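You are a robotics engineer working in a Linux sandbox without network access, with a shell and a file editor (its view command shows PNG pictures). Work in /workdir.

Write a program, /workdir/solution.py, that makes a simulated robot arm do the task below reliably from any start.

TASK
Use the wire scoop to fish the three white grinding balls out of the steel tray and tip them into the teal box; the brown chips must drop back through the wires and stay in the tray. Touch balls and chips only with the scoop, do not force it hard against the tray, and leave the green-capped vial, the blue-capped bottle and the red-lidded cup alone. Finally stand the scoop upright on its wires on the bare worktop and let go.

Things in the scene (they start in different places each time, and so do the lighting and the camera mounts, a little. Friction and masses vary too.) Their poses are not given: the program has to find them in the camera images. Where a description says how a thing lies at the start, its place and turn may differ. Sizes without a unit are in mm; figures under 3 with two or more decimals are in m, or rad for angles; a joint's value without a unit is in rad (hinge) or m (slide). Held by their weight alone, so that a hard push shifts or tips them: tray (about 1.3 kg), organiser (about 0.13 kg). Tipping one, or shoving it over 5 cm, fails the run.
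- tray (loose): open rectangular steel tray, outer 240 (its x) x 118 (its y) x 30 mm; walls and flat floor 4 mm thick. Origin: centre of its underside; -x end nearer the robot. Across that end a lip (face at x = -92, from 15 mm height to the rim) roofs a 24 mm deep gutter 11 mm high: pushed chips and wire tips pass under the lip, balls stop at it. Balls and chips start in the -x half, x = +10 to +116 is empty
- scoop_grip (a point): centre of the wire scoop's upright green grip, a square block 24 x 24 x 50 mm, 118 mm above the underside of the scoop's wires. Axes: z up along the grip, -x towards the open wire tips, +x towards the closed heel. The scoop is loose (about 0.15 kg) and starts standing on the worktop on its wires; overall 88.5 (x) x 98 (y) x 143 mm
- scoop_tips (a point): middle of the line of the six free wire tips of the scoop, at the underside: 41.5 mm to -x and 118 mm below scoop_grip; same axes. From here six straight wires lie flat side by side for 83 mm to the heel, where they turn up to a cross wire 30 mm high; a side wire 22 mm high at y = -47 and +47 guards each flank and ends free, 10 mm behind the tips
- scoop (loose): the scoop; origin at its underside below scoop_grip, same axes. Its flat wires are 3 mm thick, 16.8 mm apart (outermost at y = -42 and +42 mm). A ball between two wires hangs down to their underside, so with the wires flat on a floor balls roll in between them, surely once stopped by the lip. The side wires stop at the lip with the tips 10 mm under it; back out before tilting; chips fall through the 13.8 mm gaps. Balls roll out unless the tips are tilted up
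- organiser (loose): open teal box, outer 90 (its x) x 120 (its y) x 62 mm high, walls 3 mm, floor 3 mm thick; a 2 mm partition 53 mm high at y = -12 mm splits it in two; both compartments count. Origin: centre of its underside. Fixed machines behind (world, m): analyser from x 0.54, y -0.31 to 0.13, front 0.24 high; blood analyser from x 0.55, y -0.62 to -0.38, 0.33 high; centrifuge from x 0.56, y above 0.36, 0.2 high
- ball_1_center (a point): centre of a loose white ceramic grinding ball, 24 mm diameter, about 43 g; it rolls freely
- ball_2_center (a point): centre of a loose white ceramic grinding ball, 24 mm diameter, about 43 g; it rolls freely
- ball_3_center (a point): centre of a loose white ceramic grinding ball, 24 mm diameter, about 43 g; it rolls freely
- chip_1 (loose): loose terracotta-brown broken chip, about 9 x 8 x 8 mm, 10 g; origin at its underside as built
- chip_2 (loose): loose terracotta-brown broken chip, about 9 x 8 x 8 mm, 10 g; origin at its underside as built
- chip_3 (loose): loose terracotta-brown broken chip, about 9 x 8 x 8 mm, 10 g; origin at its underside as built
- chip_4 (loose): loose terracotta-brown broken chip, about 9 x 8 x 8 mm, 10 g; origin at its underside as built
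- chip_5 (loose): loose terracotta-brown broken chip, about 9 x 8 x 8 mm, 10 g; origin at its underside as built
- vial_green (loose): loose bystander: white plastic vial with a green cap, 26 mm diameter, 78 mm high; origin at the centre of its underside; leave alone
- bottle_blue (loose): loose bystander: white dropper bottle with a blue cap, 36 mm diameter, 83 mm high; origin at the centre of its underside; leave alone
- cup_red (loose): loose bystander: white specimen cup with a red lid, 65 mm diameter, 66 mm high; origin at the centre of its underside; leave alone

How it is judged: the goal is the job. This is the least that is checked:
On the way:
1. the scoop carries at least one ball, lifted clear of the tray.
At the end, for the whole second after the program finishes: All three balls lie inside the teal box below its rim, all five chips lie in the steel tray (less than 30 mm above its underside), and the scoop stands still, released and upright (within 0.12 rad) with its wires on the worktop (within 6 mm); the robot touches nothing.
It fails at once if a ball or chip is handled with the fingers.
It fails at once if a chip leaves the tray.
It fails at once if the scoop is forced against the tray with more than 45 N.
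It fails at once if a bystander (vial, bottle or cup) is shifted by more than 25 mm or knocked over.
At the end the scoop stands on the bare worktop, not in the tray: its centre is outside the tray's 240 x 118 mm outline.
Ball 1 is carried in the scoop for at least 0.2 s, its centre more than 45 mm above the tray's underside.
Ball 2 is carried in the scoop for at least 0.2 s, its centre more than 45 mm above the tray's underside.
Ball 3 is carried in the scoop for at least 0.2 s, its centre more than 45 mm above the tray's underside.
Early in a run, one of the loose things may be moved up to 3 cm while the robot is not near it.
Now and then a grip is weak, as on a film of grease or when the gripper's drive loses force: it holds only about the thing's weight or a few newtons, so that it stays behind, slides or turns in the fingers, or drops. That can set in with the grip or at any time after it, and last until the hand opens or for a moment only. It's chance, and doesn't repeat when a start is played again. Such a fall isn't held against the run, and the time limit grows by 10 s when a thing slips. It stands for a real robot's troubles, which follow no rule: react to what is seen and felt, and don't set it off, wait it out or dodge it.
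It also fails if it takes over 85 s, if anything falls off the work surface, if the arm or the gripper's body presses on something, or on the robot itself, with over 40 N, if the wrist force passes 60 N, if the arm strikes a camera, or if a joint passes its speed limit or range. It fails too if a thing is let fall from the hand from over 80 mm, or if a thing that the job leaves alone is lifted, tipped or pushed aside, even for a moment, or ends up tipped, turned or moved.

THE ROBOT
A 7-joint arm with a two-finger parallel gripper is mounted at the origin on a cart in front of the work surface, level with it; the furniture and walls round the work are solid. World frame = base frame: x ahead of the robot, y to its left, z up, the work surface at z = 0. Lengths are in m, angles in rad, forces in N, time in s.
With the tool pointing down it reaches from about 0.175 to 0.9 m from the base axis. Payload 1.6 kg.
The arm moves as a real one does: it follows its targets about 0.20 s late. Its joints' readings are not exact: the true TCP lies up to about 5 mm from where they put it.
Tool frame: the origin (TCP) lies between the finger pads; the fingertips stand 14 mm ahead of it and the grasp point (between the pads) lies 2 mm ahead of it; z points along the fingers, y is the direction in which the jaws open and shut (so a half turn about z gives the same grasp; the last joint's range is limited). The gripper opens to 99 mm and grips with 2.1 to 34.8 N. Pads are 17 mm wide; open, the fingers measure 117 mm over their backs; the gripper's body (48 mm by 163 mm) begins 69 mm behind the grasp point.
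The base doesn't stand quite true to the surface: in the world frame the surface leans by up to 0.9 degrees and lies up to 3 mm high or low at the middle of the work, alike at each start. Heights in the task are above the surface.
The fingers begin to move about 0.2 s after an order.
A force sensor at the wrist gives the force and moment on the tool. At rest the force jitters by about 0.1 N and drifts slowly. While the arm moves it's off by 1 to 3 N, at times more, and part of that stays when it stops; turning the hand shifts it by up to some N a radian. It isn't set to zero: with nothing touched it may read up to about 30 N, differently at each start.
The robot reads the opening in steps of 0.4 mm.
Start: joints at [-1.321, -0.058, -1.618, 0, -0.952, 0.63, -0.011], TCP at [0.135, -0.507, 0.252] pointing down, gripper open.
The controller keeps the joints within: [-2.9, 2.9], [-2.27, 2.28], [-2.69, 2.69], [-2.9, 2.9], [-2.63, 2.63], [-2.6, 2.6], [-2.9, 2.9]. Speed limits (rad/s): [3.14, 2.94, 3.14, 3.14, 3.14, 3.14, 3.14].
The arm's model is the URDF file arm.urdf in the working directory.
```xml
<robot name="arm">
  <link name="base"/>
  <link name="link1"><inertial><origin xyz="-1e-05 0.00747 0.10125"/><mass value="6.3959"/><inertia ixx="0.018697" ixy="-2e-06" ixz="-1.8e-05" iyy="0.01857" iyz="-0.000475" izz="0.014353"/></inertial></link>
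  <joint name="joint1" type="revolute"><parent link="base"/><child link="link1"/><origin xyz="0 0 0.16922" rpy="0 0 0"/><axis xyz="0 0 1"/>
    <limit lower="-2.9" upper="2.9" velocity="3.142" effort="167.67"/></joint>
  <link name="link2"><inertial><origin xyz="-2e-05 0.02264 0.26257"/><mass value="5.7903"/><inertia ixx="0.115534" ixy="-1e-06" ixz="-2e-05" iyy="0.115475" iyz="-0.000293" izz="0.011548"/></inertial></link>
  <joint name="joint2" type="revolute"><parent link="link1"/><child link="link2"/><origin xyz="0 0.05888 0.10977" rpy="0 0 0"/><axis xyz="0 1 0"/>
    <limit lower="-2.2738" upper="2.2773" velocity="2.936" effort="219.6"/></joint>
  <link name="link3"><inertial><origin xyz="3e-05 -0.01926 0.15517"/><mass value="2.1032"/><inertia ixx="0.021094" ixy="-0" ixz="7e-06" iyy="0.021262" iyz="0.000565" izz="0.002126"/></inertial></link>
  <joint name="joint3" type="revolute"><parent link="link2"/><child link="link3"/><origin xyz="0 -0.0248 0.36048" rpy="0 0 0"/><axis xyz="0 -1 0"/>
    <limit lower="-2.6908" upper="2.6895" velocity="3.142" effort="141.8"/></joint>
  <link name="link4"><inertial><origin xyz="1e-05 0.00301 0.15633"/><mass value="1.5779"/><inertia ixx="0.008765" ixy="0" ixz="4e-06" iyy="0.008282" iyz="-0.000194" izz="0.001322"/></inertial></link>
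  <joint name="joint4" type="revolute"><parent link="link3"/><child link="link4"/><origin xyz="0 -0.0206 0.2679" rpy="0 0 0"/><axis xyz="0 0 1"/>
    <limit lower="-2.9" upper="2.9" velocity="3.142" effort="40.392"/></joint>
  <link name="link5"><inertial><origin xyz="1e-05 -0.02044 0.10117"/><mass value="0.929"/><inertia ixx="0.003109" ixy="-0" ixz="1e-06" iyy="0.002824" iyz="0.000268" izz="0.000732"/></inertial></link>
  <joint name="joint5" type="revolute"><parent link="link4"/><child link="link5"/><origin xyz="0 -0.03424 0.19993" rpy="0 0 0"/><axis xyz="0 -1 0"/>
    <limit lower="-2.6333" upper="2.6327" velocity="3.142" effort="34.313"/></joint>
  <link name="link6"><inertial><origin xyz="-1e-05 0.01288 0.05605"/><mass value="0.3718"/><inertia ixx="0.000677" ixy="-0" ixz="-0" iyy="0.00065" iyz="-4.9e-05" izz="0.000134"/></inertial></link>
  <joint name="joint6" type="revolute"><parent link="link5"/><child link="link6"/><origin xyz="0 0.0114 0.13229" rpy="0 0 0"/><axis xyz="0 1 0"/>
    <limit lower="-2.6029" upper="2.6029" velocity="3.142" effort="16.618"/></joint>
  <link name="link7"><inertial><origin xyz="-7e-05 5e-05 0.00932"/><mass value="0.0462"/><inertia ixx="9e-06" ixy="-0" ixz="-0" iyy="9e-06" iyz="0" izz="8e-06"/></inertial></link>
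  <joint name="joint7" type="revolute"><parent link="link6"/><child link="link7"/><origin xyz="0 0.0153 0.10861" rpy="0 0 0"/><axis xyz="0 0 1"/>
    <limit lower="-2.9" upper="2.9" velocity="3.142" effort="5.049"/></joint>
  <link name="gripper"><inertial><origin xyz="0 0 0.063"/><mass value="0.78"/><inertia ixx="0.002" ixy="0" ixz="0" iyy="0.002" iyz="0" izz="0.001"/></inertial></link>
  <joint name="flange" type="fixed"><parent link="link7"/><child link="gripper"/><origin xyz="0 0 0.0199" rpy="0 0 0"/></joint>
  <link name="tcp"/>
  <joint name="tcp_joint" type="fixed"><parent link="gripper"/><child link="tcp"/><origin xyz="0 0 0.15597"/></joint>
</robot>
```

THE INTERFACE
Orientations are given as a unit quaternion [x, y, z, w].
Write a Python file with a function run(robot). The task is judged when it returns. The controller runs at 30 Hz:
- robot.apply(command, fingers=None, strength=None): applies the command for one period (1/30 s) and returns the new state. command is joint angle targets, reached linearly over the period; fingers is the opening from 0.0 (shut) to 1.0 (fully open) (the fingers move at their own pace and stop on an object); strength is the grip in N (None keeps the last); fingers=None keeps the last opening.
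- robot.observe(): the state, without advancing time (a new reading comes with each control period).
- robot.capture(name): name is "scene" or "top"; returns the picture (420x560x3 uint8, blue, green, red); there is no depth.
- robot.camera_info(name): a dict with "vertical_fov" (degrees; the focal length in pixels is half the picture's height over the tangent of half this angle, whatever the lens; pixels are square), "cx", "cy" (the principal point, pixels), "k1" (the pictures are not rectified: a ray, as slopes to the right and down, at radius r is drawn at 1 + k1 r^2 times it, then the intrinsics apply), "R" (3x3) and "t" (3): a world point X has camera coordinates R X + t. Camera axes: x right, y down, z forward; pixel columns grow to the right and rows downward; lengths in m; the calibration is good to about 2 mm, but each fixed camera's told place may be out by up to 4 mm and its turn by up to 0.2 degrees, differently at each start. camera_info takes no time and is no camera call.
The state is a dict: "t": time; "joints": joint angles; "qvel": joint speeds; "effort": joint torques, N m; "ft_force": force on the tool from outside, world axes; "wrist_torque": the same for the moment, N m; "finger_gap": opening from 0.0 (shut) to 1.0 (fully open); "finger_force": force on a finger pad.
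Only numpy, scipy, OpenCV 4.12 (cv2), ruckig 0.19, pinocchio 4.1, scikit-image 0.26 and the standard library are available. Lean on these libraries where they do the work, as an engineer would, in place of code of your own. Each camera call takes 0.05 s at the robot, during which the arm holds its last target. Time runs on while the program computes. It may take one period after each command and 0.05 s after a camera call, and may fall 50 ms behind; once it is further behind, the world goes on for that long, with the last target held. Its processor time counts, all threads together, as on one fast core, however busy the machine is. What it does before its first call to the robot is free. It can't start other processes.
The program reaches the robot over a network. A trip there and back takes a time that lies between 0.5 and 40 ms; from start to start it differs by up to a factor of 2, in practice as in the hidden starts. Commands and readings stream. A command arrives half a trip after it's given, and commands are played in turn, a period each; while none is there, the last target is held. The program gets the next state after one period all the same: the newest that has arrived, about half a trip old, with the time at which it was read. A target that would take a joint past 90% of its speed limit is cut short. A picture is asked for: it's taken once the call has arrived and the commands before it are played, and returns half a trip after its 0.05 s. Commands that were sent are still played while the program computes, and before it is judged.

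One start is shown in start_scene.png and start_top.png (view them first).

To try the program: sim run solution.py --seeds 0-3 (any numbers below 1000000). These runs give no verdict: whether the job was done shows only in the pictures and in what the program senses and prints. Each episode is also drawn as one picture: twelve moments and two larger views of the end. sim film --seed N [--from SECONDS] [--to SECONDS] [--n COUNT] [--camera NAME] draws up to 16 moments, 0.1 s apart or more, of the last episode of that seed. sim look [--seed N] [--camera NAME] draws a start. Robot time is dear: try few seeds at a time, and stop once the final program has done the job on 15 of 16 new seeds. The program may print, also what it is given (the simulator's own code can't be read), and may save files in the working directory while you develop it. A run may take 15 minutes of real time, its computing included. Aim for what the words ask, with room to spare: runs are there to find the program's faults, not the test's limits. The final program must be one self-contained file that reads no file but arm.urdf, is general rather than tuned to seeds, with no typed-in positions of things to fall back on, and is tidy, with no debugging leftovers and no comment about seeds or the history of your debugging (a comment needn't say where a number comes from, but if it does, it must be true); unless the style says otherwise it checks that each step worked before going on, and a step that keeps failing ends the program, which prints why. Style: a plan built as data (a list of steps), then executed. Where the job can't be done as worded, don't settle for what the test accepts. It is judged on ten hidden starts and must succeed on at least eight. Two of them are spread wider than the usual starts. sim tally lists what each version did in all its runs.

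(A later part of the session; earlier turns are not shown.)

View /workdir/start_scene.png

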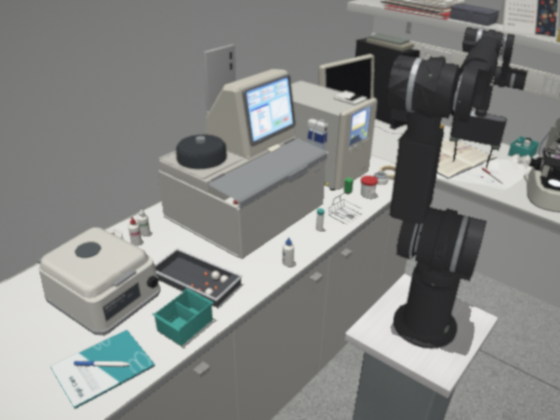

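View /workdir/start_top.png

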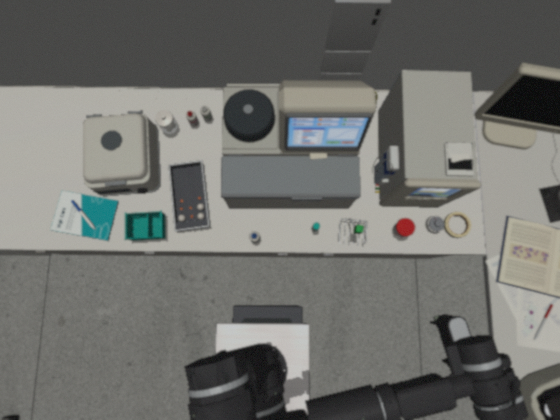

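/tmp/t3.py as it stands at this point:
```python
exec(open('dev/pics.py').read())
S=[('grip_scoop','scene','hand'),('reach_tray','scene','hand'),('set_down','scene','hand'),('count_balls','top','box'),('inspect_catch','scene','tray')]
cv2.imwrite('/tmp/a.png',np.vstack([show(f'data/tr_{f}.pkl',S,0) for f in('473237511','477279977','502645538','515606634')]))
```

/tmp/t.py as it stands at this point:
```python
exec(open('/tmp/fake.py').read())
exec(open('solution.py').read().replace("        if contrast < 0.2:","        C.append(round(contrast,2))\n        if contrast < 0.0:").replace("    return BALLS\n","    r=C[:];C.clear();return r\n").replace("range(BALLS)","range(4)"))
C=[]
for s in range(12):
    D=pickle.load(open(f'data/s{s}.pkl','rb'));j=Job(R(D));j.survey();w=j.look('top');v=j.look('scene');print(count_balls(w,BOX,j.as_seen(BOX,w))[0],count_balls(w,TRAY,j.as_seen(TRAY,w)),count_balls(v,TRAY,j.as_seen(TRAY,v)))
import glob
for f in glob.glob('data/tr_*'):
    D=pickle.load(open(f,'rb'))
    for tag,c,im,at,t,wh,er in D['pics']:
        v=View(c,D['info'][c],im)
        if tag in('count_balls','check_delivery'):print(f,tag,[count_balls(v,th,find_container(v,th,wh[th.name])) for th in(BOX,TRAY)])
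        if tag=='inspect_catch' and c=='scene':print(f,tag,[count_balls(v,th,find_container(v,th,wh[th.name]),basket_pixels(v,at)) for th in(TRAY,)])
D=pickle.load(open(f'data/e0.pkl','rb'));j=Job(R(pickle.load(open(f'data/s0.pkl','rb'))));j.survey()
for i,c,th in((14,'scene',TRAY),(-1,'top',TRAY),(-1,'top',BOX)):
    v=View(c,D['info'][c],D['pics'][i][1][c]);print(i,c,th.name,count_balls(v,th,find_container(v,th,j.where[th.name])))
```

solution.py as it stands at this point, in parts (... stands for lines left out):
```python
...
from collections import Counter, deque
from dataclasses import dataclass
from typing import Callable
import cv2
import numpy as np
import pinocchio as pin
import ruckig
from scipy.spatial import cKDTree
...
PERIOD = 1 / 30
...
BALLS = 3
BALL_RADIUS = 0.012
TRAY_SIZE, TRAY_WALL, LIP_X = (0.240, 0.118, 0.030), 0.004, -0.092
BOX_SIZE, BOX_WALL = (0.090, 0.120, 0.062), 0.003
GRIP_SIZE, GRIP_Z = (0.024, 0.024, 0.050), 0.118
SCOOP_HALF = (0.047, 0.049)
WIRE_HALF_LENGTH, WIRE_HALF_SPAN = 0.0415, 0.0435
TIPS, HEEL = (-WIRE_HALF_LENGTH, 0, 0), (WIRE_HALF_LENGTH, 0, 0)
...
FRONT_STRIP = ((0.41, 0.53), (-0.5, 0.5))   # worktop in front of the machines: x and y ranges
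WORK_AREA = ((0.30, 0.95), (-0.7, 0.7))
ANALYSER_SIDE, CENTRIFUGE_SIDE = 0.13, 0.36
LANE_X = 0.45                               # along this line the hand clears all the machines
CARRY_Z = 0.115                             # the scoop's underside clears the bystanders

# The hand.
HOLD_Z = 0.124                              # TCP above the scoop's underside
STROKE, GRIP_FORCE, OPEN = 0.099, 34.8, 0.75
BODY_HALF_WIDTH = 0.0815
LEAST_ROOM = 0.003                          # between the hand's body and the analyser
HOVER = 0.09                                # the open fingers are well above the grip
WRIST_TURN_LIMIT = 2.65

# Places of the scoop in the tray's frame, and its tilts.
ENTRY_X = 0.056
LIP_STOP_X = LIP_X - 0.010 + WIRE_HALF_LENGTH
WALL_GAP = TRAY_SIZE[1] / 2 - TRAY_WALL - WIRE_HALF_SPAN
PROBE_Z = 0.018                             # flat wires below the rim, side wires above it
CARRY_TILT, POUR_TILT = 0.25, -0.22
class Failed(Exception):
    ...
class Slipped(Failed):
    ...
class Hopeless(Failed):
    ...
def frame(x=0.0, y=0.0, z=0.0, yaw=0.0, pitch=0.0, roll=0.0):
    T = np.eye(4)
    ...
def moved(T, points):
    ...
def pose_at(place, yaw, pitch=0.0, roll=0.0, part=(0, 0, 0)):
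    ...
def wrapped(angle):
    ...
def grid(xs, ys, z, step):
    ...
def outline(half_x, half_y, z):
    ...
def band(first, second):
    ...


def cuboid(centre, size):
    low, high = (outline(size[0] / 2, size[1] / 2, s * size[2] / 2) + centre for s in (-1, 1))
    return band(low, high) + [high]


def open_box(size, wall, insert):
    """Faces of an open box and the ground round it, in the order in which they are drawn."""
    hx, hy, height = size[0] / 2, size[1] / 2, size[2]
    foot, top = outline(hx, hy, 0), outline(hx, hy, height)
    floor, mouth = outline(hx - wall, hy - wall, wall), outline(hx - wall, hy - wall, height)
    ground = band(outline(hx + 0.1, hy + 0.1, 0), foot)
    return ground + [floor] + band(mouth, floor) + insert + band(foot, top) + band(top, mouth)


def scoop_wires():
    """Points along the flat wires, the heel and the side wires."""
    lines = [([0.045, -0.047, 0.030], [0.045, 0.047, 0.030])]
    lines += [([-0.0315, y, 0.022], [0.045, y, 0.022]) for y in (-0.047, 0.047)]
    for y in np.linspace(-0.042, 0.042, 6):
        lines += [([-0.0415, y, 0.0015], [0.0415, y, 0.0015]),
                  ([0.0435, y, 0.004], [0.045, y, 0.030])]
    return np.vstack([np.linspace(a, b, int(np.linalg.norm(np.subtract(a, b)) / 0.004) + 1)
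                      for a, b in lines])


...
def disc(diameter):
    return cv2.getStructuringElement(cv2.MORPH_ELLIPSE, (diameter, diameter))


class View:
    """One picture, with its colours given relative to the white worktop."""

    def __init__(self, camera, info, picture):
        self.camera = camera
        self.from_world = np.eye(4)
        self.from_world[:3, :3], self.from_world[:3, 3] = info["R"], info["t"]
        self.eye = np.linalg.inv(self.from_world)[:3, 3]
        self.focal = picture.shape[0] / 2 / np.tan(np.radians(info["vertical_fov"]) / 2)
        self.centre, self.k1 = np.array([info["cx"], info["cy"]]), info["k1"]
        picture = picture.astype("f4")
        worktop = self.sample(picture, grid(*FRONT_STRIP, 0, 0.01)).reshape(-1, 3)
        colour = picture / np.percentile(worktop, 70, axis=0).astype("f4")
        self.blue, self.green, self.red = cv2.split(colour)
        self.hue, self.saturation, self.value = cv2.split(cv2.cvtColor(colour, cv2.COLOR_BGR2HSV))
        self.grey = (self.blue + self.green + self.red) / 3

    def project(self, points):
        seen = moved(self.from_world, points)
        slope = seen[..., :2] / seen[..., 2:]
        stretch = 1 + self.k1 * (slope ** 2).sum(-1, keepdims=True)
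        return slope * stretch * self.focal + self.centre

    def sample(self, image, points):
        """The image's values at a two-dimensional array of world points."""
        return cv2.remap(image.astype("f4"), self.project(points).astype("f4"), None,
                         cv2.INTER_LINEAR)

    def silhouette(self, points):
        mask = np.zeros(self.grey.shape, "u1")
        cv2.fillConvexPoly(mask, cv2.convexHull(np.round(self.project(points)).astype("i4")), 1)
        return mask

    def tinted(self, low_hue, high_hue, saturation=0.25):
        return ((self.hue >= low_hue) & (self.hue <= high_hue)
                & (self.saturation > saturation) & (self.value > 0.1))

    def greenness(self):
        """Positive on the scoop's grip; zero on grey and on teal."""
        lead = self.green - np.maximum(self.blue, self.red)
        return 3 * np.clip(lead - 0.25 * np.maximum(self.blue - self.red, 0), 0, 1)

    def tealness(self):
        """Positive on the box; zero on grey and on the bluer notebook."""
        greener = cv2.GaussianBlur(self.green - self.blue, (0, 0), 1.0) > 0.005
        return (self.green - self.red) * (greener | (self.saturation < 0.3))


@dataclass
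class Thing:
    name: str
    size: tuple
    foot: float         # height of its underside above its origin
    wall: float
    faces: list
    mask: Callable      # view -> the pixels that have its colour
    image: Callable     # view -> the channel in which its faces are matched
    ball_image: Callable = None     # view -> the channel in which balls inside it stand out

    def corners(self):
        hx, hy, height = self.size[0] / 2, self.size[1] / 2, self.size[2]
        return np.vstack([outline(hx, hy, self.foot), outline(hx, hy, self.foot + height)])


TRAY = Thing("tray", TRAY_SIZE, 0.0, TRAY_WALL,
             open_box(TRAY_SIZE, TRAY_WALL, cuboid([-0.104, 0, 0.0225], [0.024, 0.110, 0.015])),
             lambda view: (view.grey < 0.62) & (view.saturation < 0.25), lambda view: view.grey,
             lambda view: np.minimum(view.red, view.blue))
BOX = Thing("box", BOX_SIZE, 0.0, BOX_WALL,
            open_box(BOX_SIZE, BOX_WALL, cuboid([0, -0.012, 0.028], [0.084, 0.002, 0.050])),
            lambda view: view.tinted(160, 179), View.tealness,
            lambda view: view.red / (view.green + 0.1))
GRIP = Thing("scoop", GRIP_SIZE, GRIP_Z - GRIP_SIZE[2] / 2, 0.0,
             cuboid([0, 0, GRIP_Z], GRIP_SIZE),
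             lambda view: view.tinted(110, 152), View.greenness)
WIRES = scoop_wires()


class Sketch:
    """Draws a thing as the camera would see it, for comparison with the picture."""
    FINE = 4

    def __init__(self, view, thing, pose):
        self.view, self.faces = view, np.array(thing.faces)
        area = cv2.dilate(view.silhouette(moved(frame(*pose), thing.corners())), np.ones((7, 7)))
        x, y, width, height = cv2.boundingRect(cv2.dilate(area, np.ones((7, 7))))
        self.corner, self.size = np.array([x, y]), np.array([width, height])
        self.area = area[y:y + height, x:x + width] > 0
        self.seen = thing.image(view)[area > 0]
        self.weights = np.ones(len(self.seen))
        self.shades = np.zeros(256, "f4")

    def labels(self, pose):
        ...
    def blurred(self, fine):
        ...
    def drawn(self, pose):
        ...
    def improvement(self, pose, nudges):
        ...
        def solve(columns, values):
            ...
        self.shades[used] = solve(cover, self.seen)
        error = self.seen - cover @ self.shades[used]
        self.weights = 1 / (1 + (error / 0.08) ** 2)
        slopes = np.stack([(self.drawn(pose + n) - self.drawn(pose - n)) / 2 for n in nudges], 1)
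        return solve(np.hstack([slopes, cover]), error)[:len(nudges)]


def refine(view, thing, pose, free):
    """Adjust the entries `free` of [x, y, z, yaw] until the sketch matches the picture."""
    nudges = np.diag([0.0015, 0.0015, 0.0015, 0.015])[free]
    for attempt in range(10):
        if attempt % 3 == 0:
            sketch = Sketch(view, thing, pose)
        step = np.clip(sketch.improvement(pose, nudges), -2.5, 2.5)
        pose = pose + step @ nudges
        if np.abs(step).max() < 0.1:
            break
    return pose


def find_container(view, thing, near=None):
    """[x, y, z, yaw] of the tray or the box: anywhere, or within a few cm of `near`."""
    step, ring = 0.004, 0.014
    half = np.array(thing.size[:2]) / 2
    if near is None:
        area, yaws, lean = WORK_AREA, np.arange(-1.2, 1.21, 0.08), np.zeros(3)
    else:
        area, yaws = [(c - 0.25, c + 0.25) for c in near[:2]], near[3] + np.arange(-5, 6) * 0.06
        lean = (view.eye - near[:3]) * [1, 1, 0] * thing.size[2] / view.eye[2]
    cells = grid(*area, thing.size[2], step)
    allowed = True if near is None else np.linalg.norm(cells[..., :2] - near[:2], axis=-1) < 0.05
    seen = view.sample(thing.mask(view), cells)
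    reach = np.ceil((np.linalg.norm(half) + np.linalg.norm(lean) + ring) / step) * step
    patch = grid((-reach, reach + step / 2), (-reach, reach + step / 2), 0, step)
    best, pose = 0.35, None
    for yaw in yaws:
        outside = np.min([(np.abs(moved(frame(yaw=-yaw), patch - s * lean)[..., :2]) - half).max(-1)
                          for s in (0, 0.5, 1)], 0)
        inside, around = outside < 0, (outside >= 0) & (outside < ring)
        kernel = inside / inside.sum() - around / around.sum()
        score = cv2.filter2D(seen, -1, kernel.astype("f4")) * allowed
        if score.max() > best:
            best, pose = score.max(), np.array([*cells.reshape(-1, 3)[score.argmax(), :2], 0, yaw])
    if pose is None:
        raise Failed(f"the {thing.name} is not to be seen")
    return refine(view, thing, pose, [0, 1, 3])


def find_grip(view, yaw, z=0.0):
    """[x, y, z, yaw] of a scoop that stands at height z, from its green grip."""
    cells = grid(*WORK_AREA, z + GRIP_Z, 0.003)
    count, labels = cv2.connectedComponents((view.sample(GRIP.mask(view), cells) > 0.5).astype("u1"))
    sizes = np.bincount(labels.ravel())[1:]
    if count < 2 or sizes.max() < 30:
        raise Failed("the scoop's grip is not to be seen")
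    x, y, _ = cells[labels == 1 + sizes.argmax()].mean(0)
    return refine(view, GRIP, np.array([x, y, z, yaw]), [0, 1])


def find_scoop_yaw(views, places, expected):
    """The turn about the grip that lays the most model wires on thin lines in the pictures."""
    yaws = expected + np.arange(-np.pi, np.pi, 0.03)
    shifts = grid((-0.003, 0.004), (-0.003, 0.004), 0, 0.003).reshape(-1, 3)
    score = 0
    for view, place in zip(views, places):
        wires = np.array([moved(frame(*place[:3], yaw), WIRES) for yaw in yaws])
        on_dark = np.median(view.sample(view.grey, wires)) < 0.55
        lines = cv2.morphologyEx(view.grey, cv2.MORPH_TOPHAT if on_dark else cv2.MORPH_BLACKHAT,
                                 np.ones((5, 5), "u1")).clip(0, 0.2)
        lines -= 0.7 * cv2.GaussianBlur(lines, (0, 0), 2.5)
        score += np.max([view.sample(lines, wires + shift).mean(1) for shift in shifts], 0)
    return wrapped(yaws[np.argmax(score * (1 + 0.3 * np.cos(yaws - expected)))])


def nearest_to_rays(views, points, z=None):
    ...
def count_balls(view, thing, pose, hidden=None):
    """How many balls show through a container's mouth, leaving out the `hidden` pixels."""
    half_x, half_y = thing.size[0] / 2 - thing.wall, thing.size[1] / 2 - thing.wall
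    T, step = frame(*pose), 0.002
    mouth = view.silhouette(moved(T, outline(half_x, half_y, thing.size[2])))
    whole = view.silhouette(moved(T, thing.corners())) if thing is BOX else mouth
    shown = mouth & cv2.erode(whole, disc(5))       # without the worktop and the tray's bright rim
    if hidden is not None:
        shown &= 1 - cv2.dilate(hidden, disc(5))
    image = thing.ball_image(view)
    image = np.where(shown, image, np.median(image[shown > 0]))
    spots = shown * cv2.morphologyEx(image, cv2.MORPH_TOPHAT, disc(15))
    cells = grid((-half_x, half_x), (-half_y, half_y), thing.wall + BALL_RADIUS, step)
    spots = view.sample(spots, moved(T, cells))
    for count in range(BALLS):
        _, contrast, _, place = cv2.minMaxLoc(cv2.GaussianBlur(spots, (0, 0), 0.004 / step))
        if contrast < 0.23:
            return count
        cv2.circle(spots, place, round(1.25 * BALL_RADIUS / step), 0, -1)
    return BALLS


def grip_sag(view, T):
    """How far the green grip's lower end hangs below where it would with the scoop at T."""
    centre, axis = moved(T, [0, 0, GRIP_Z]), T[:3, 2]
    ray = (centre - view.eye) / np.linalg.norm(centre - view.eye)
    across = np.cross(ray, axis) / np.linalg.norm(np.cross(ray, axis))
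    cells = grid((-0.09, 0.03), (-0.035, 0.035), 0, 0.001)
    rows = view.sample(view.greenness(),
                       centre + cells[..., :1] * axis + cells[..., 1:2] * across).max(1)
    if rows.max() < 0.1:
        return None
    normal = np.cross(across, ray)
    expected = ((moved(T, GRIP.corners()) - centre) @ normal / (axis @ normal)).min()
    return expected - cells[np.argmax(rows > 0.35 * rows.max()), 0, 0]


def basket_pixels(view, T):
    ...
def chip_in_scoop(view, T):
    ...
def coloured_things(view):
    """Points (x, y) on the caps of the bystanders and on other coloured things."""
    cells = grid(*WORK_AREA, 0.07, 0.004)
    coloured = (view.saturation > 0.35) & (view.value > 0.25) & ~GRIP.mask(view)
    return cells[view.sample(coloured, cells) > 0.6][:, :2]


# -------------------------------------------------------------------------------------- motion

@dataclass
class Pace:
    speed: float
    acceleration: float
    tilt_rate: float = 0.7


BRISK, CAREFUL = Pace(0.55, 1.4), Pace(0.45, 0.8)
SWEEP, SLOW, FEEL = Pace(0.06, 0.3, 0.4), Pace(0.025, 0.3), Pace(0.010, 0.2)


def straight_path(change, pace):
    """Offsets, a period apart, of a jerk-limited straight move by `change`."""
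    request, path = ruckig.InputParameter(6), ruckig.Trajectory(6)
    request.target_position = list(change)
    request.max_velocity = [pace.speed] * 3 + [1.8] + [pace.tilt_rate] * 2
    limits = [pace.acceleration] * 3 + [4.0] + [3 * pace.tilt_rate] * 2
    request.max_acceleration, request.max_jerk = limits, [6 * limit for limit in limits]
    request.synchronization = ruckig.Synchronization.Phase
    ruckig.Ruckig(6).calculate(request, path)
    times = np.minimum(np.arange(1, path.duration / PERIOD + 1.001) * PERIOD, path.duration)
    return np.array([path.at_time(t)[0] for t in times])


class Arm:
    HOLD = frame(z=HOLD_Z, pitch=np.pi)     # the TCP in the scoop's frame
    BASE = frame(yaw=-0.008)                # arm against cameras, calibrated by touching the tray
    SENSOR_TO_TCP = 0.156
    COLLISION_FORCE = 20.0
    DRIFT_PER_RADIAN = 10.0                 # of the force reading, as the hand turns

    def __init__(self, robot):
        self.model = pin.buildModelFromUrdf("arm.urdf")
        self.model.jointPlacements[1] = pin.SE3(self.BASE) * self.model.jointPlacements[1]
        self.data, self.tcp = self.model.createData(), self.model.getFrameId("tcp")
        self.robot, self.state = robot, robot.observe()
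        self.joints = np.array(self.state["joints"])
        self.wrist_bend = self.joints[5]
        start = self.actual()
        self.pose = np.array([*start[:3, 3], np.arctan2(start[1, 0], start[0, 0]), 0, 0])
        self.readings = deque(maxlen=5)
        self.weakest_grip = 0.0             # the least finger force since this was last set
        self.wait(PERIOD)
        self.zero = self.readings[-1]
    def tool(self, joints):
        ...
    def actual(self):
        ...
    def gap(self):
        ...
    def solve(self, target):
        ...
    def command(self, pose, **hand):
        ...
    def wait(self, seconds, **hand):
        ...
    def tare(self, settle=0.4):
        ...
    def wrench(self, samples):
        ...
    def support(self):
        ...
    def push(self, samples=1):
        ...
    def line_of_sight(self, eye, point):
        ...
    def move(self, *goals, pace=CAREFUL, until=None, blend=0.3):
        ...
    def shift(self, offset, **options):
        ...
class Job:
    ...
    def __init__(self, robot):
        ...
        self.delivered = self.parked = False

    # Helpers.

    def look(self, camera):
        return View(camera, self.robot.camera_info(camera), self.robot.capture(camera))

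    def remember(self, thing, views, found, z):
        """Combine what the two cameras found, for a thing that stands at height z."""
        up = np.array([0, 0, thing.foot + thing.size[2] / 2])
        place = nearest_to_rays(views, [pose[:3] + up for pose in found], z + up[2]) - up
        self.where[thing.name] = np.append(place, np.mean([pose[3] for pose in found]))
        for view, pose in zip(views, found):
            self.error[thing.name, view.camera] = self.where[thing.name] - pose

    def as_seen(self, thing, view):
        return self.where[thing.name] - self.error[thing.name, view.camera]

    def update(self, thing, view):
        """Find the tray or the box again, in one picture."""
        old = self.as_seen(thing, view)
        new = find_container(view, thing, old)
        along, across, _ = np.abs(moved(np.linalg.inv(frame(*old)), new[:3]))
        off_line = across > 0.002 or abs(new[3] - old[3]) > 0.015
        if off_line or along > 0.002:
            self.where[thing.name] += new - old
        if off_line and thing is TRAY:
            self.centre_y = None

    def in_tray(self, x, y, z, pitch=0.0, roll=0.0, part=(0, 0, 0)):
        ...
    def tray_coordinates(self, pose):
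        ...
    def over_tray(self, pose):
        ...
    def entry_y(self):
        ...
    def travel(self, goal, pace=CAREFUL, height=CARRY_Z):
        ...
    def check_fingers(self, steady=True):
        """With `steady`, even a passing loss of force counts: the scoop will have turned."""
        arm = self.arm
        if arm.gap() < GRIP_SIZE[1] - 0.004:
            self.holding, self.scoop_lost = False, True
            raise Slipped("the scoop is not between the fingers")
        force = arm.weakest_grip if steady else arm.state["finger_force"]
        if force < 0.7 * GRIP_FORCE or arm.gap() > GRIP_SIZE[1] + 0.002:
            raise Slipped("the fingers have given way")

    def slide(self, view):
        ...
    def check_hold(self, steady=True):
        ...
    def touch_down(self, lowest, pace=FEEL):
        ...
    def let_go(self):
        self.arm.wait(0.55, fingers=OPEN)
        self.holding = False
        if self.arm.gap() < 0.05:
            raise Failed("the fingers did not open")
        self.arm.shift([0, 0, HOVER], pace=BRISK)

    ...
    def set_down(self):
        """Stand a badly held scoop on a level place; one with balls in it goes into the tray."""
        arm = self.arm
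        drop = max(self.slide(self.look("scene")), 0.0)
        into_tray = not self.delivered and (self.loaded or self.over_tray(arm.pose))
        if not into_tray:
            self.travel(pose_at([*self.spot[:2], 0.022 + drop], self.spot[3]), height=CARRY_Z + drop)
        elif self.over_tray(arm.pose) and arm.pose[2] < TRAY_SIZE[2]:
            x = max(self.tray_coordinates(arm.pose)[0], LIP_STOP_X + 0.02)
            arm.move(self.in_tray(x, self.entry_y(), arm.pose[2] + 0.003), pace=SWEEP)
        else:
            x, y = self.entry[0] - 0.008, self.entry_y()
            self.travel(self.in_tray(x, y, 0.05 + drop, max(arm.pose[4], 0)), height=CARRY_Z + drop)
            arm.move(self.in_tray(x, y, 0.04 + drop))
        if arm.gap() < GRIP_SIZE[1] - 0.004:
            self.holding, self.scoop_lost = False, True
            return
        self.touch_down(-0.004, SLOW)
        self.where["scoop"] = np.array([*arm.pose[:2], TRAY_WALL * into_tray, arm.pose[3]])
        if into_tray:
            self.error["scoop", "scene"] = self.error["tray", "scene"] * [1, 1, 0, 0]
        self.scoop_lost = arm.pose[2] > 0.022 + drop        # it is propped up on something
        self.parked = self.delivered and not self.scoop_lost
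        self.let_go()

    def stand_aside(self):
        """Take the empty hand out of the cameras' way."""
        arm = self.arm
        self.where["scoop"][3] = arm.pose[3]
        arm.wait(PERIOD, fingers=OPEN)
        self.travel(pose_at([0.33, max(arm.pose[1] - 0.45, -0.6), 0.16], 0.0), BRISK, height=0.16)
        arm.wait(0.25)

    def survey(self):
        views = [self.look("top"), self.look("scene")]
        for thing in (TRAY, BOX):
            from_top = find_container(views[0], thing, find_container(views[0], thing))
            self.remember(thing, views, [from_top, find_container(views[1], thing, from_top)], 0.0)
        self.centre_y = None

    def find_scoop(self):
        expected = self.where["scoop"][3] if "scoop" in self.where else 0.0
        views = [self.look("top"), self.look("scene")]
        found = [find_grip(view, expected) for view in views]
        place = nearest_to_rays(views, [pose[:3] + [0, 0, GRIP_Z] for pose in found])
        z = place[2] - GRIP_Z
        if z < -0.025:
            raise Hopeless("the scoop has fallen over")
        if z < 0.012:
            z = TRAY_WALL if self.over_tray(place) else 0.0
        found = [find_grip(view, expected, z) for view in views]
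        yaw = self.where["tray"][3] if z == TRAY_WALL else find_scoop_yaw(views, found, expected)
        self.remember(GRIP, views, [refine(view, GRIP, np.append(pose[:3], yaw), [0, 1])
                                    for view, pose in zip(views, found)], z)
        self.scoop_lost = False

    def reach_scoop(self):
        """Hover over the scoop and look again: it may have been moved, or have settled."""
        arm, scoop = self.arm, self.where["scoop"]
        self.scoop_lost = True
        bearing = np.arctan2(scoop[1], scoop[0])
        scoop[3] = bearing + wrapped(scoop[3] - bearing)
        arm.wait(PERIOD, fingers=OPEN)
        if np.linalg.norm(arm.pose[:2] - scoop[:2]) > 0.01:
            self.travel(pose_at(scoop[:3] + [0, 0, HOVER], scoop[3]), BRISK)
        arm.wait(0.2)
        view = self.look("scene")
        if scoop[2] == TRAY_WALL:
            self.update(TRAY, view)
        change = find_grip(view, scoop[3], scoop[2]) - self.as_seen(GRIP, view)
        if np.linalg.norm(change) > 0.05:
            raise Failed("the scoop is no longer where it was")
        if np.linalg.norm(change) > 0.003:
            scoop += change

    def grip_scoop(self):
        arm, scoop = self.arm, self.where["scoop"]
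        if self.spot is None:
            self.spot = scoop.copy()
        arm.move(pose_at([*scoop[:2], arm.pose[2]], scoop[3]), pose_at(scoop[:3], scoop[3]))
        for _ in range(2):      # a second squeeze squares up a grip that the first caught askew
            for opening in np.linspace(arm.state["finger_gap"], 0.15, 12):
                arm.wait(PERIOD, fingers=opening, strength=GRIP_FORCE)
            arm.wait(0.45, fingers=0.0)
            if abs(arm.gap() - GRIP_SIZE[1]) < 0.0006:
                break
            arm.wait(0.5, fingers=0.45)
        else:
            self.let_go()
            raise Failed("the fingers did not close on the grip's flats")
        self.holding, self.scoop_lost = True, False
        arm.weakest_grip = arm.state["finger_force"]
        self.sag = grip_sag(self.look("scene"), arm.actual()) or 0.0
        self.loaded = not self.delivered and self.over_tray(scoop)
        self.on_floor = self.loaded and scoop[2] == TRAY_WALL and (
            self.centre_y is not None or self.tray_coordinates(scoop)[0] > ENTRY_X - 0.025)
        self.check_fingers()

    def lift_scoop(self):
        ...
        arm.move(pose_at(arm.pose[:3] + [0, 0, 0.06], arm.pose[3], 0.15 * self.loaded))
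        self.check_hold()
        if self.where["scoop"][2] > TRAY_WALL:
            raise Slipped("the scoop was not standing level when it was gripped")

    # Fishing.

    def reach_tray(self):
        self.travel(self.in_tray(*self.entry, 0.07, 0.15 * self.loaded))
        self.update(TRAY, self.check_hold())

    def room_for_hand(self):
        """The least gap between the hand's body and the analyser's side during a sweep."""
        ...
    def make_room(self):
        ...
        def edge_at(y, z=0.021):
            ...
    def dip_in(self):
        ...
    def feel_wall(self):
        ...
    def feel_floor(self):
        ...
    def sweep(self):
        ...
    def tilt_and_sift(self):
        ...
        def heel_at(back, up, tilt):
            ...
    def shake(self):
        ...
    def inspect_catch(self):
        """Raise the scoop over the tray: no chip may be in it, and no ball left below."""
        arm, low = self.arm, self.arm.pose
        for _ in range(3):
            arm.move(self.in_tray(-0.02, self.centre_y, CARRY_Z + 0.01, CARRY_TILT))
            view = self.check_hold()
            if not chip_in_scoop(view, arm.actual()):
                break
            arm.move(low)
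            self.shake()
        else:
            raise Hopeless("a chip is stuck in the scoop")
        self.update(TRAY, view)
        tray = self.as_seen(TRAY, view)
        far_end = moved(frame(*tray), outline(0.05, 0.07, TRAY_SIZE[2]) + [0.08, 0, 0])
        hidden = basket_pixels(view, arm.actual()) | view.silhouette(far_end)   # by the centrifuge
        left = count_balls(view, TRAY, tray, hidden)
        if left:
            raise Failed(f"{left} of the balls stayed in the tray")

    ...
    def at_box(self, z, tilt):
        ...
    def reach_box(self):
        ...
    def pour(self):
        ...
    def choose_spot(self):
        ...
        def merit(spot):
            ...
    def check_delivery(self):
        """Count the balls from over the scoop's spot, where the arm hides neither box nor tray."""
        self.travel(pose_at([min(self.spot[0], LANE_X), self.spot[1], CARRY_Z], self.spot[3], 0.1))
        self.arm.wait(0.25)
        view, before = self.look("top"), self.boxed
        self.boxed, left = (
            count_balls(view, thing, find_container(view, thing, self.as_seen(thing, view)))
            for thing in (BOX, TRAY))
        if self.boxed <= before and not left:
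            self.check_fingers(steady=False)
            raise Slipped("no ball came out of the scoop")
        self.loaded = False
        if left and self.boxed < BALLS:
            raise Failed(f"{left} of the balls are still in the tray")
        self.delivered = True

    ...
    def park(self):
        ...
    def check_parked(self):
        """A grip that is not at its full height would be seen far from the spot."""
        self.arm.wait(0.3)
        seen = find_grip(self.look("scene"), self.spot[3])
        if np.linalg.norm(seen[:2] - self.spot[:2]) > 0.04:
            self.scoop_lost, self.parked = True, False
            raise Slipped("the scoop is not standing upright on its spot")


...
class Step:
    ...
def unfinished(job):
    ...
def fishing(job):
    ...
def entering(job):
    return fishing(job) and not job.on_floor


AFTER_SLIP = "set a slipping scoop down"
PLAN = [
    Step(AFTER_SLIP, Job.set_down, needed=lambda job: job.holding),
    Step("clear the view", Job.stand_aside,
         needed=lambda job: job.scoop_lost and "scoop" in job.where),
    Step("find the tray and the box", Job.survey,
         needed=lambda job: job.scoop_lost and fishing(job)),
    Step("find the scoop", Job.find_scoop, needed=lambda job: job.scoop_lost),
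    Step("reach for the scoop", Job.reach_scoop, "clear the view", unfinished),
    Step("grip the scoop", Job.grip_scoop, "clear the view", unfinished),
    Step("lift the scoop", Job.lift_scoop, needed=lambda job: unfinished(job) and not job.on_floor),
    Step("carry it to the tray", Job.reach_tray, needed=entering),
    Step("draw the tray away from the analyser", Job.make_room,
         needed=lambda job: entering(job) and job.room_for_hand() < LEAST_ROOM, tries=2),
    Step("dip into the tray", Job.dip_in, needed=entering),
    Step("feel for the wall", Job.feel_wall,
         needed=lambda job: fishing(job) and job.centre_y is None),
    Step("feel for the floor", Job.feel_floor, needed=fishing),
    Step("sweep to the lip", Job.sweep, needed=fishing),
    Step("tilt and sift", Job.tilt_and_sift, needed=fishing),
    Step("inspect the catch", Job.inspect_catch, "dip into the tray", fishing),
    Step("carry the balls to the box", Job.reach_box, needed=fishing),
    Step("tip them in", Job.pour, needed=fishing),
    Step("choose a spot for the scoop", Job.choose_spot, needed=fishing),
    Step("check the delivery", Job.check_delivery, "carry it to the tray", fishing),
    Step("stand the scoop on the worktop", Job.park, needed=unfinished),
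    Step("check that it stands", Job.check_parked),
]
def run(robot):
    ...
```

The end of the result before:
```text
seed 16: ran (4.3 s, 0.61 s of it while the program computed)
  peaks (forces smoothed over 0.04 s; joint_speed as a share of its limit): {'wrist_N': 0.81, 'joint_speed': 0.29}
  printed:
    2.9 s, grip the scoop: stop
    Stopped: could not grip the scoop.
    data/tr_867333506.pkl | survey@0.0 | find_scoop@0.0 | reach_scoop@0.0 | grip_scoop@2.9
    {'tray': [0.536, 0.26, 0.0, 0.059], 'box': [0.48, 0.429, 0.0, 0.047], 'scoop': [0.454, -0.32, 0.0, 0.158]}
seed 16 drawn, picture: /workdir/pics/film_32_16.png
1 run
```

```bash
cd /workdir; cat > /tmp/t3.py <<'E'
exec(open('dev/pics.py').read())
D=pickle.load(open('data/tr_867333506.pkl','rb'));T=[]
for tag,c,im,at,t,wh,er in D['pics'][2:]:
    v=View(c,D['info'][c],im);p=find_grip(v,.158);print(c,p,at[:3,3]);o,f=crop(v,im,[.45,-.31,.12],35,8)
    for q in GRIP.faces:cv2.polylines(o,[f(moved(frame(*p),q))],True,(0,0,255))
    T.append(o)
cv2.imwrite('/tmp/a.png',np.hstack(T))
E
python3 /tmp/t3.py
```

View /tmp/a.png

View /workdir/pics/film_32_16.png

```text
top [ 0.45   -0.3137  0.      0.158 ] [ 0.1312 -0.5078  0.128 ]
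scene [ 0.4488 -0.3051  0.      0.158 ] [ 0.1312 -0.5078  0.128 ]
scene [ 0.452  -0.3136  0.      0.158 ] [ 0.4496 -0.3113  0.0908]
```

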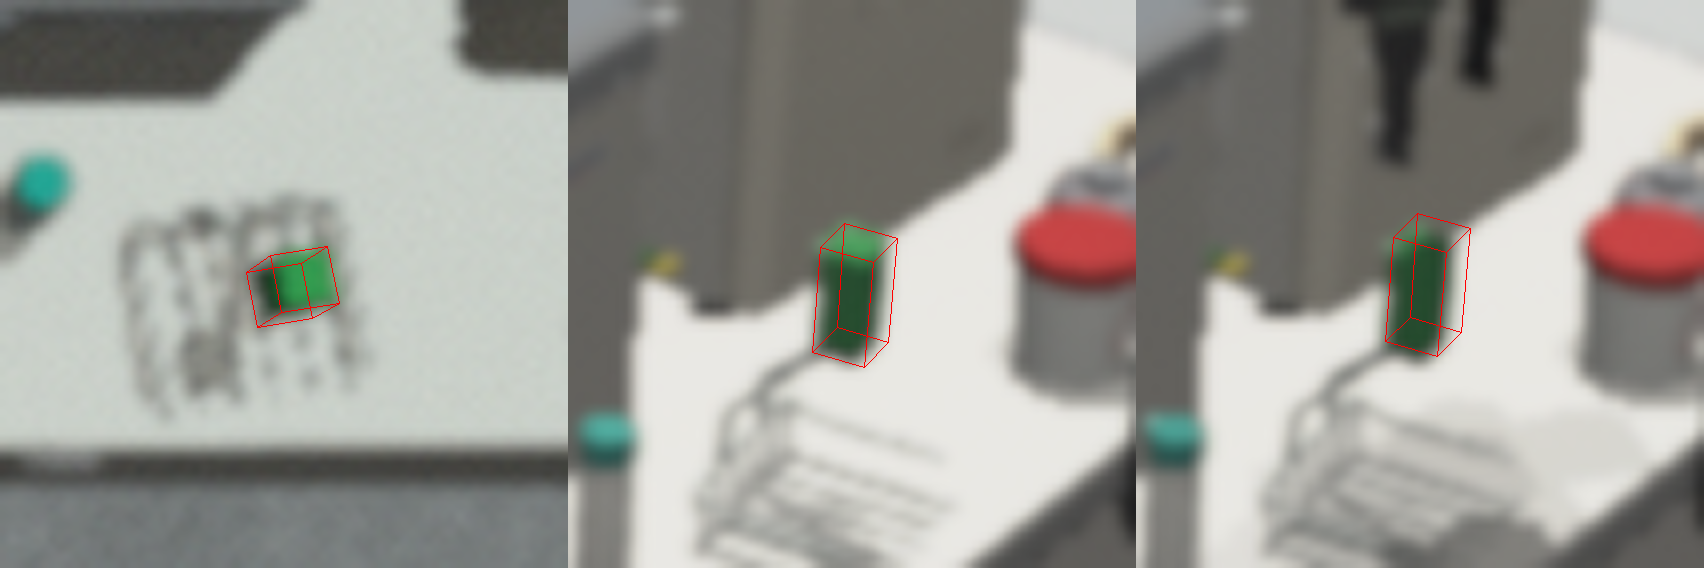

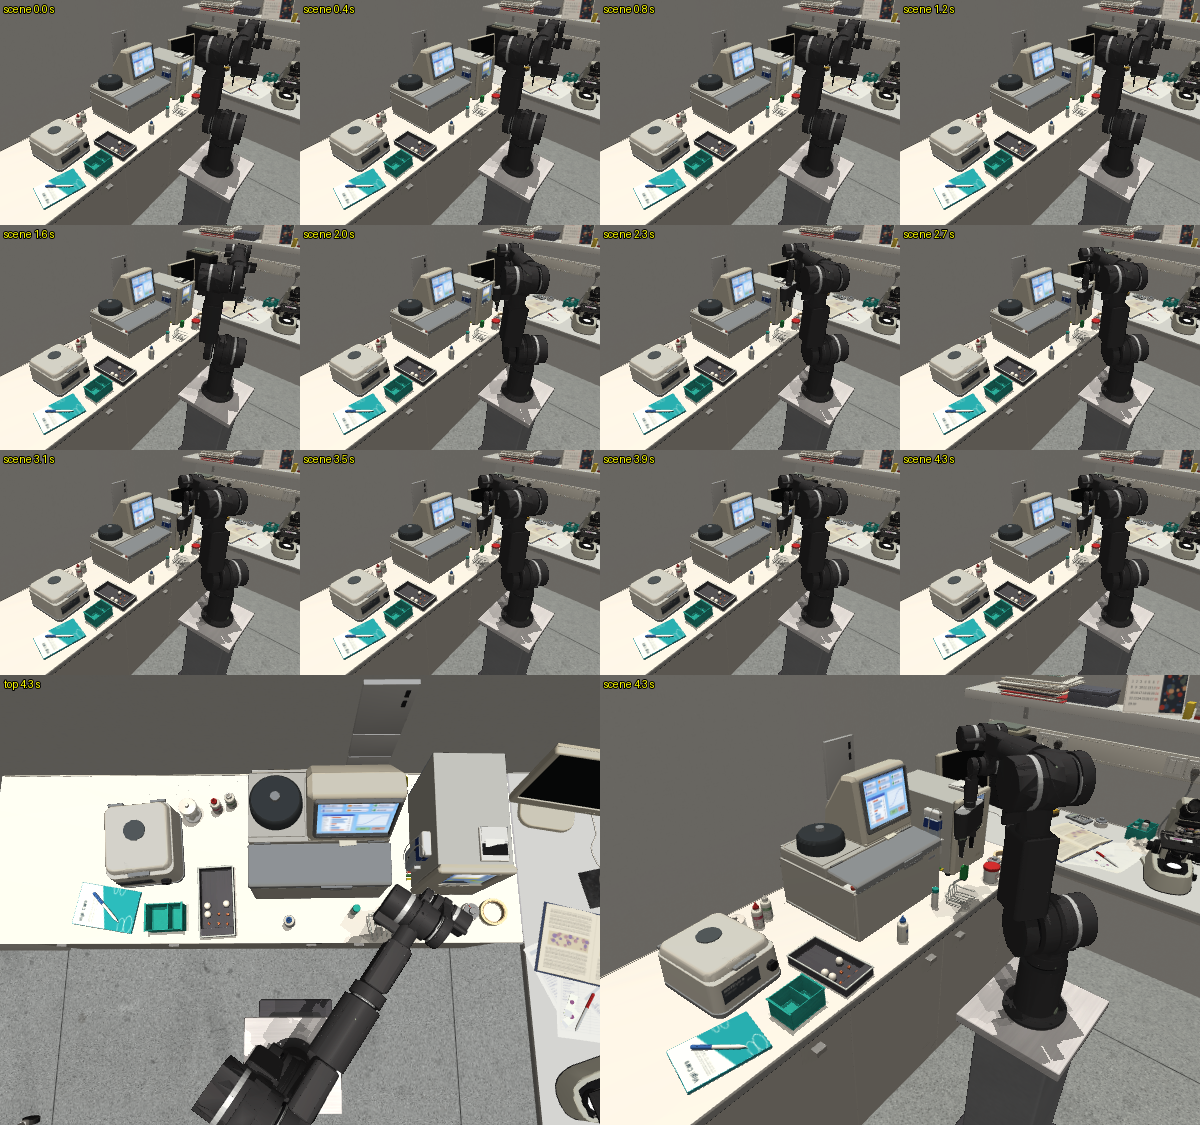

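```bash
cd /workdir; python3 - <<'E'
exec(open('/tmp/ed.py').read())
rep("yaw=-0.008","yaw=-0.005")
between("def find_grip","def find_scoop_yaw",'''def find_grip(view, z=0.0):
    """The origin of a scoop that stands at height z, from the middle of its grip's outline."""
    cells = grid(*WORK_AREA, z + GRIP_Z, 0.003)
    count, labels = cv2.connectedComponents((view.sample(view.grip(), cells) > 0.5).astype("u1"))
    sizes = np.bincount(labels.ravel())[1:]
    if count < 2 or sizes.max() < 30:
        raise Failed("the scoop's grip is not to be seen")
    x, y, _ = cells[labels == 1 + sizes.argmax()].mean(0)
    cells = grid((x - 0.07, x + 0.07), (y - 0.07, y + 0.07), z + GRIP_Z, 0.001)
    green = view.greenness() * cv2.dilate(view.grip().astype("u1"), disc(5))
    half_edge = np.maximum(0.5 * cv2.dilate(green, disc(5)), 0.06)      # lit or in shadow
    hull = cv2.convexHull(cells[view.sample(green - half_edge, cells) > 0][:, :2].astype("f4"))
    moments = cv2.moments(hull)
    return np.array([moments["m10"] / moments["m00"], moments["m01"] / moments["m00"], z])


''')
rep("    def greenness(self):",'''    def grip(self):
        return self.tinted(110, 152)

    def greenness(self):''')
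rep("& ~GRIP.mask(view)","& ~view.grip()")
rep("moved(T, GRIP.corners())","moved(T, np.vstack(cuboid([0, 0, GRIP_Z], GRIP_SIZE)))")
between("@dataclass\nclass Thing","class Sketch",'''@dataclass
class Container:
    name: str
    size: tuple
    wall: float
    insert: list            # faces of what stands inside it
    mask: Callable          # view -> how well each pixel has its colour, from 0 to 1
    image: Callable         # view -> the channel in which its faces are matched
    ball_image: Callable    # view -> the channel in which balls inside it stand out

    def outline(self, z, inset=0.0):
        return outline(self.size[0] / 2 - inset, self.size[1] / 2 - inset, z)

    def corners(self):
        return np.vstack([self.outline(0), self.outline(self.size[2])])

    def mouth(self):
        return self.outline(self.size[2], self.wall)

    def faces(self):
        """Its faces and the ground round it, in the order in which they are drawn."""
        foot, top = self.outline(0), self.outline(self.size[2])
        floor = self.outline(self.wall, self.wall)
        return np.array(band(self.outline(0, -0.1), foot) + [floor] + band(self.mouth(), floor)
                        + self.insert + band(foot, top) + band(top, self.mouth()))


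TRAY = Container("tray", TRAY_SIZE, TRAY_WALL, cuboid([-0.104, 0, 0.0225], [0.024, 0.110, 0.015]),
                 mask=lambda view: np.clip(2 * (0.95 - view.grey), 0, 1) * (view.saturation < 0.3),
                 image=lambda view: view.grey,
                 ball_image=lambda view: np.minimum(view.red, view.blue))
BOX = Container("box", BOX_SIZE, BOX_WALL, cuboid([0, -0.012, 0.028], [0.084, 0.002, 0.050]),
                mask=lambda view: view.tinted(160, 179),
                image=View.tealness,
                ball_image=lambda view: view.red / (view.green + 0.1))
WIRES = scoop_wires()


''')
between("def open_box","def scoop_wires","")
rep("np.array(thing.faces)","thing.faces()")
rep('"""Draws a thing as','"""Draws a container as')
between("def refine","    for attempt",'''def refine(view, thing, pose):
    """Adjust x, y and yaw until the sketch matches the picture."""
    nudges = np.diag([0.0015, 0.0015, 0, 0.015])[[0, 1, 3]]
''')
rep("refine(view, thing, pose, [0, 1, 3])","refine(view, thing, pose)")
between("    best, pose = 0.35, None","        kernel =",'''    best, pose = 0.2, None
    for yaw in yaws:
        beyond = [(np.abs(moved(frame(yaw=-yaw), patch - s * lean)[..., :2]) - half).max(-1)
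                  for s in (0, 0.5, 1)]         # the rim, the outer walls and the foot
        outside = np.min(beyond, 0)
        inside, around = beyond[0] < -thing.wall, (outside >= 0) & (outside < ring)
''')
rep("mouth = view.silhouette(moved(T, outline(half_x, half_y, thing.size[2])))","mouth = view.silhouette(moved(T, thing.mouth()))")
between("    def remember","    def update",'''    def remember(self, name, views, found, height):
        """Combine the poses that the cameras found from features `height` above the origin."""
        up = np.array([0, 0, height])
        place = nearest_to_rays(views, [pose[:3] + up for pose in found], found[0][2] + height) - up
        self.where[name] = np.append(place, np.mean([pose[3] for pose in found]))
        for view, pose in zip(views, found):
            self.error[name, view.camera] = self.where[name] - pose

    def as_seen(self, name, view):
        return self.where[name] - self.error[name, view.camera]

''')
s=s.replace("as_seen(thing, view)","as_seen(thing.name, view)").replace("as_seen(TRAY, view)",'as_seen("tray", view)')
rep("self.remember(thing, views, [from_top, find_container(views[1], thing, from_top)], 0.0)","found = [from_top, find_container(views[1], thing, from_top)]\n            if np.linalg.norm(found[0][:2] - found[1][:2]) > 0.03:\n                raise Failed(f\"the cameras disagree about the {thing.name}\")\n            self.remember(thing.name, views, found, thing.size[2] / 2)")
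rep('''        found = [find_grip(view, expected) for view in views]
        place = nearest_to_rays(views, [pose[:3] + [0, 0, GRIP_Z] for pose in found])
''','''        place = nearest_to_rays(views, [find_grip(view) + [0, 0, GRIP_Z] for view in views])
''')
rep("find_grip(view, expected, z)","find_grip(view, z)")
between("        self.remember(GRIP","        self.scoop_lost = False",'''        self.remember("scoop", views, [np.append(place, yaw) for place in found], GRIP_Z)
''')
rep("find_grip(view, scoop[3], scoop[2]) - self.as_seen(GRIP, view)",'find_grip(view, scoop[2]) - self.as_seen("scoop", view)[:3]')
rep('''        if np.linalg.norm(change) > 0.003:
            scoop += change''','''        if np.linalg.norm(change) > 0.004:
            scoop[:3] += change''')
rep('find_grip(self.look("scene"), self.spot[3])','find_grip(self.look("scene"))')
rep("STROKE, GRIP_FORCE, OPEN = 0.099, 34.8, 0.75","STROKE, GRIP_FORCE = 0.099, 34.8")
s=s.replace("fingers=OPEN","fingers=1.0")
rep('''        arm.move(pose_at([*scoop[:2], arm.pose[2]], scoop[3]), pose_at(scoop[:3], scoop[3]))
''','''
        def above(height):
            return pose_at(scoop[:3] + [0, 0, height], scoop[3])

        arm.move(above(HOVER - 0.01), above(0.042))
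        arm.tare(0.2)
        if arm.move(above(0.024), pace=Pace(0.035, 0.4), until=lambda: arm.support() > 5.0):
            arm.move(above(HOVER))
            raise Failed("a finger came down on the grip")
        arm.move(above(0.0))
''')
rep("np.linspace(arm.state[\"finger_gap\"], 0.15, 12)","np.linspace(0.6, 0.15, 12)")
save()
E
cat > /tmp/t.py <<'E'
exec(open('/tmp/fake.py').read())
import glob
for s in list(range(12))+[16,20]:
    D=pickle.load(open(f'data/s{s}.pkl','rb'));j=Job(R(D));t=time.time();j.survey();j.find_scoop();t=time.time()-t
    print(s,*j.where.values(),*[(j.error[n,'scene'][[0,1,3]]*1e3).round(1) for n in j.where],'%.2f'%t)
for f in sorted(glob.glob('data/tr_*')):
    D=pickle.load(open(f,'rb'));P=[find_grip(View(c,D['info'][c],im)) for tag,c,im,*_ in D['pics'][:5] if c=='scene' and tag in('find_scoop','reach_scoop')]
    P2=[(tag,find_container(View(c,D['info'][c],im),TRAY,wh['tray'])) for tag,c,im,at,t,wh,er in D['pics'][2:] if c=='scene' and tag in('find_scoop','reach_tray','inspect_catch')]
    if len(P)>1:print(f,((P[1]-P[0])*1e3).round(1),*[((p-P2[0][1])[[0,1,3]]*1e3).round(1) for _,p in P2[1:]])
E
python3 /tmp/t.py
```

```text
0 [ 0.5569  0.2382  0.     -0.0004] [ 0.4763  0.4421  0.     -0.0516] [ 0.4491 -0.2666  0.     -0.1116] [ 5.6 -1.3  4.3] [ 4.2  0.6 -3.8] [ 5.7 -1.8  0. ] 0.57
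1 [0.5388 0.2427 0.     0.1685] [ 0.462  -0.3434  0.      0.1254] [ 0.4862  0.4006  0.     -0.2616] [-2.8  1.4  4.4] [ -4.9   3.  -18.8] [-4.2  4.3  0. ] 0.55
2 [0.5619 0.2451 0.     0.0127] [ 0.5127  0.4476  0.     -0.0009] [ 0.4643 -0.4104  0.     -0.2016] [ 4.5 -4.2  3.1] [1.7 0.6 1.5] [ 4.5 -8.7  0. ] 0.59
3 [0.5817 0.248  0.     0.1026] [0.47  0.415 0.    0.099] [ 0.4645 -0.2824  0.     -0.0216] [-4.   0.1  6.3] [-5.2  0.6 -5.1] [-6.8  6.4  0. ] 0.59
4 [0.5636 0.2619 0.     0.0133] [ 0.4619 -0.28    0.     -0.012 ] [ 0.4792  0.452   0.     -0.0816] [-3.6  0.7  2.1] [-6.5  3.3 -2.8] [-3.7  3.2  0. ] 0.57
5 [0.668  0.2237 0.     0.0487] [ 0.4788 -0.3798  0.     -0.0413] [ 0.4745  0.4602  0.     -0.3216] [-5.4  0.4  2.7] [ -7.8   6.3 -14.6] [-5.   2.8  0. ] 0.57
6 [0.6558 0.2589 0.     0.067 ] [ 0.4719 -0.3501  0.      0.1261] [ 0.4623  0.4676  0.     -0.3216] [-5.7  1.7  4.6] [ -5.6   3.3 -10.5] [-5.8  2.8  0. ] 0.57
7 [0.6088 0.2704 0.     0.0395] [ 0.4731 -0.2785  0.      0.0767] [0.5119 0.4281 0.     0.1884] [ 2.2 -0.9  2.7] [ 2.3 -2.9  3.1] [1.  3.4 0. ] 0.56
8 [0.6461 0.2606 0.     0.139 ] [ 0.4619 -0.294   0.     -0.0315] [ 0.4878  0.394   0.     -0.3216] [-6.7  2.3  5. ] [-8.1  6.9 -4.9] [-6.7  7.1  0. ] 0.56
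9 [0.6552 0.2391 0.     0.1354] [0.4969 0.4371 0.     0.0796] [ 0.4722 -0.3205  0.      0.2484] [ 3.2 -0.7  3.7] [ 2.  -0.5 -8.9] [ 3.1 -1.   0. ] 0.56
10 [0.6299 0.2539 0.     0.0211] [ 0.4781  0.4136  0.     -0.0119] [ 0.466  -0.369   0.     -0.0516] [-1.8  2.2  4.3] [-3.1  2.7  0.9] [-1.5  3.1  0. ] 0.58
11 [0.5327 0.2718 0.     0.0012] [ 0.4793  0.4286  0.     -0.0161] [ 0.4501 -0.2667  0.     -0.1116] [-1.6 -1.  -0.2] [-3.6  2.3 -1.2] [-3.1  2.2  0. ] 0.60
16 [0.5359 0.2594 0.     0.0587] [0.4796 0.429  0.     0.0478] [ 0.4552 -0.3163  0.      0.1884] [-0.9 -4.2  5.4] [-2.8 -2.3 -4. ] [ 0.4 -5.9  0. ] 0.56
20 [0.5382 0.2282 0.     0.0936] [ 0.4719  0.405   0.     -0.1212] [ 0.4743 -0.3907  0.      0.0984] [3.9 2.5 6.4] [-5.1  5.7  0.1] [-3.2  5.8  0. ] 0.62
data/tr_251380958.pkl [ 18.3 -13.2   0. ] [ 1.6 -1.3  2.8] [-1.6 -0.7  2.9]
data/tr_267281222.pkl [-1.9  3.6  0. ] [-0.4  0.1 -3.9] [-0.4 -0.1 -4.2]
data/tr_267434067.pkl [-1.1  0.6  0. ] [ 0.  -0.1 -1.8] [-0.2  0.2 -1.6]
data/tr_303595368.pkl [  6.  -21.4   0. ] [0.1 0.1 0.9] [   2.5   -6.4 -143.3] [   2.3   -7.3 -159.6] [   2.6   -7.3 -156.6]
data/tr_473237511.pkl [ 18.4 -13.1   0. ] [ 1.8 -1.3  1.8] [-1.4 -0.8 -5.1]
data/tr_477279977.pkl [  6.  -21.3   0. ] [0.1 0.1 1.1] [0.1 0.  1.4]
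data/tr_502645538.pkl [19.2 10.4  0. ] [ 0.  -1.3 -5.1] [-17.   -1.2  33. ] [-16.9  -2.   31. ] [-16.8  -1.7  34.2]
data/tr_515606634.pkl [-0.5  1.9  0. ] [ 0.4 -1.2  1.7] [-0.1  0.1  0.3] [ 0.8 -1.2  2.7] [-1.  -1.2  7.5]
data/tr_750520631.pkl [ 0.1 -0.1  0. ] [ 1.1  0.3 -3.2] [  0.5   0.4 -13.2]
data/tr_752848751.pkl [-0.2  0.2  0. ] [ 0.9 -0.2  4.3] [ 0.3 17.7 18.4]
data/tr_764559903.pkl [-12.3 -22.8   0. ] [-0.9 -0.8  2.3] [-1.3 -0.5  4.8]
data/tr_766531582.pkl [-1.1  2.2  0. ] [ 0.2 -0.3  0.7] [-0.   0.1 -0.1]
data/tr_809648422.pkl [-0.5  1.2  0. ] [-0.2 -0.6  0.3] [-0.2 -0.6 -2.7]
data/tr_810322064.pkl [-0.6  0.8  0. ] [ 0.1 -1.2 -6.6] [-24.6  -0.3  36.1]
data/tr_867333506.pkl [0.3 0.4 0. ]
```

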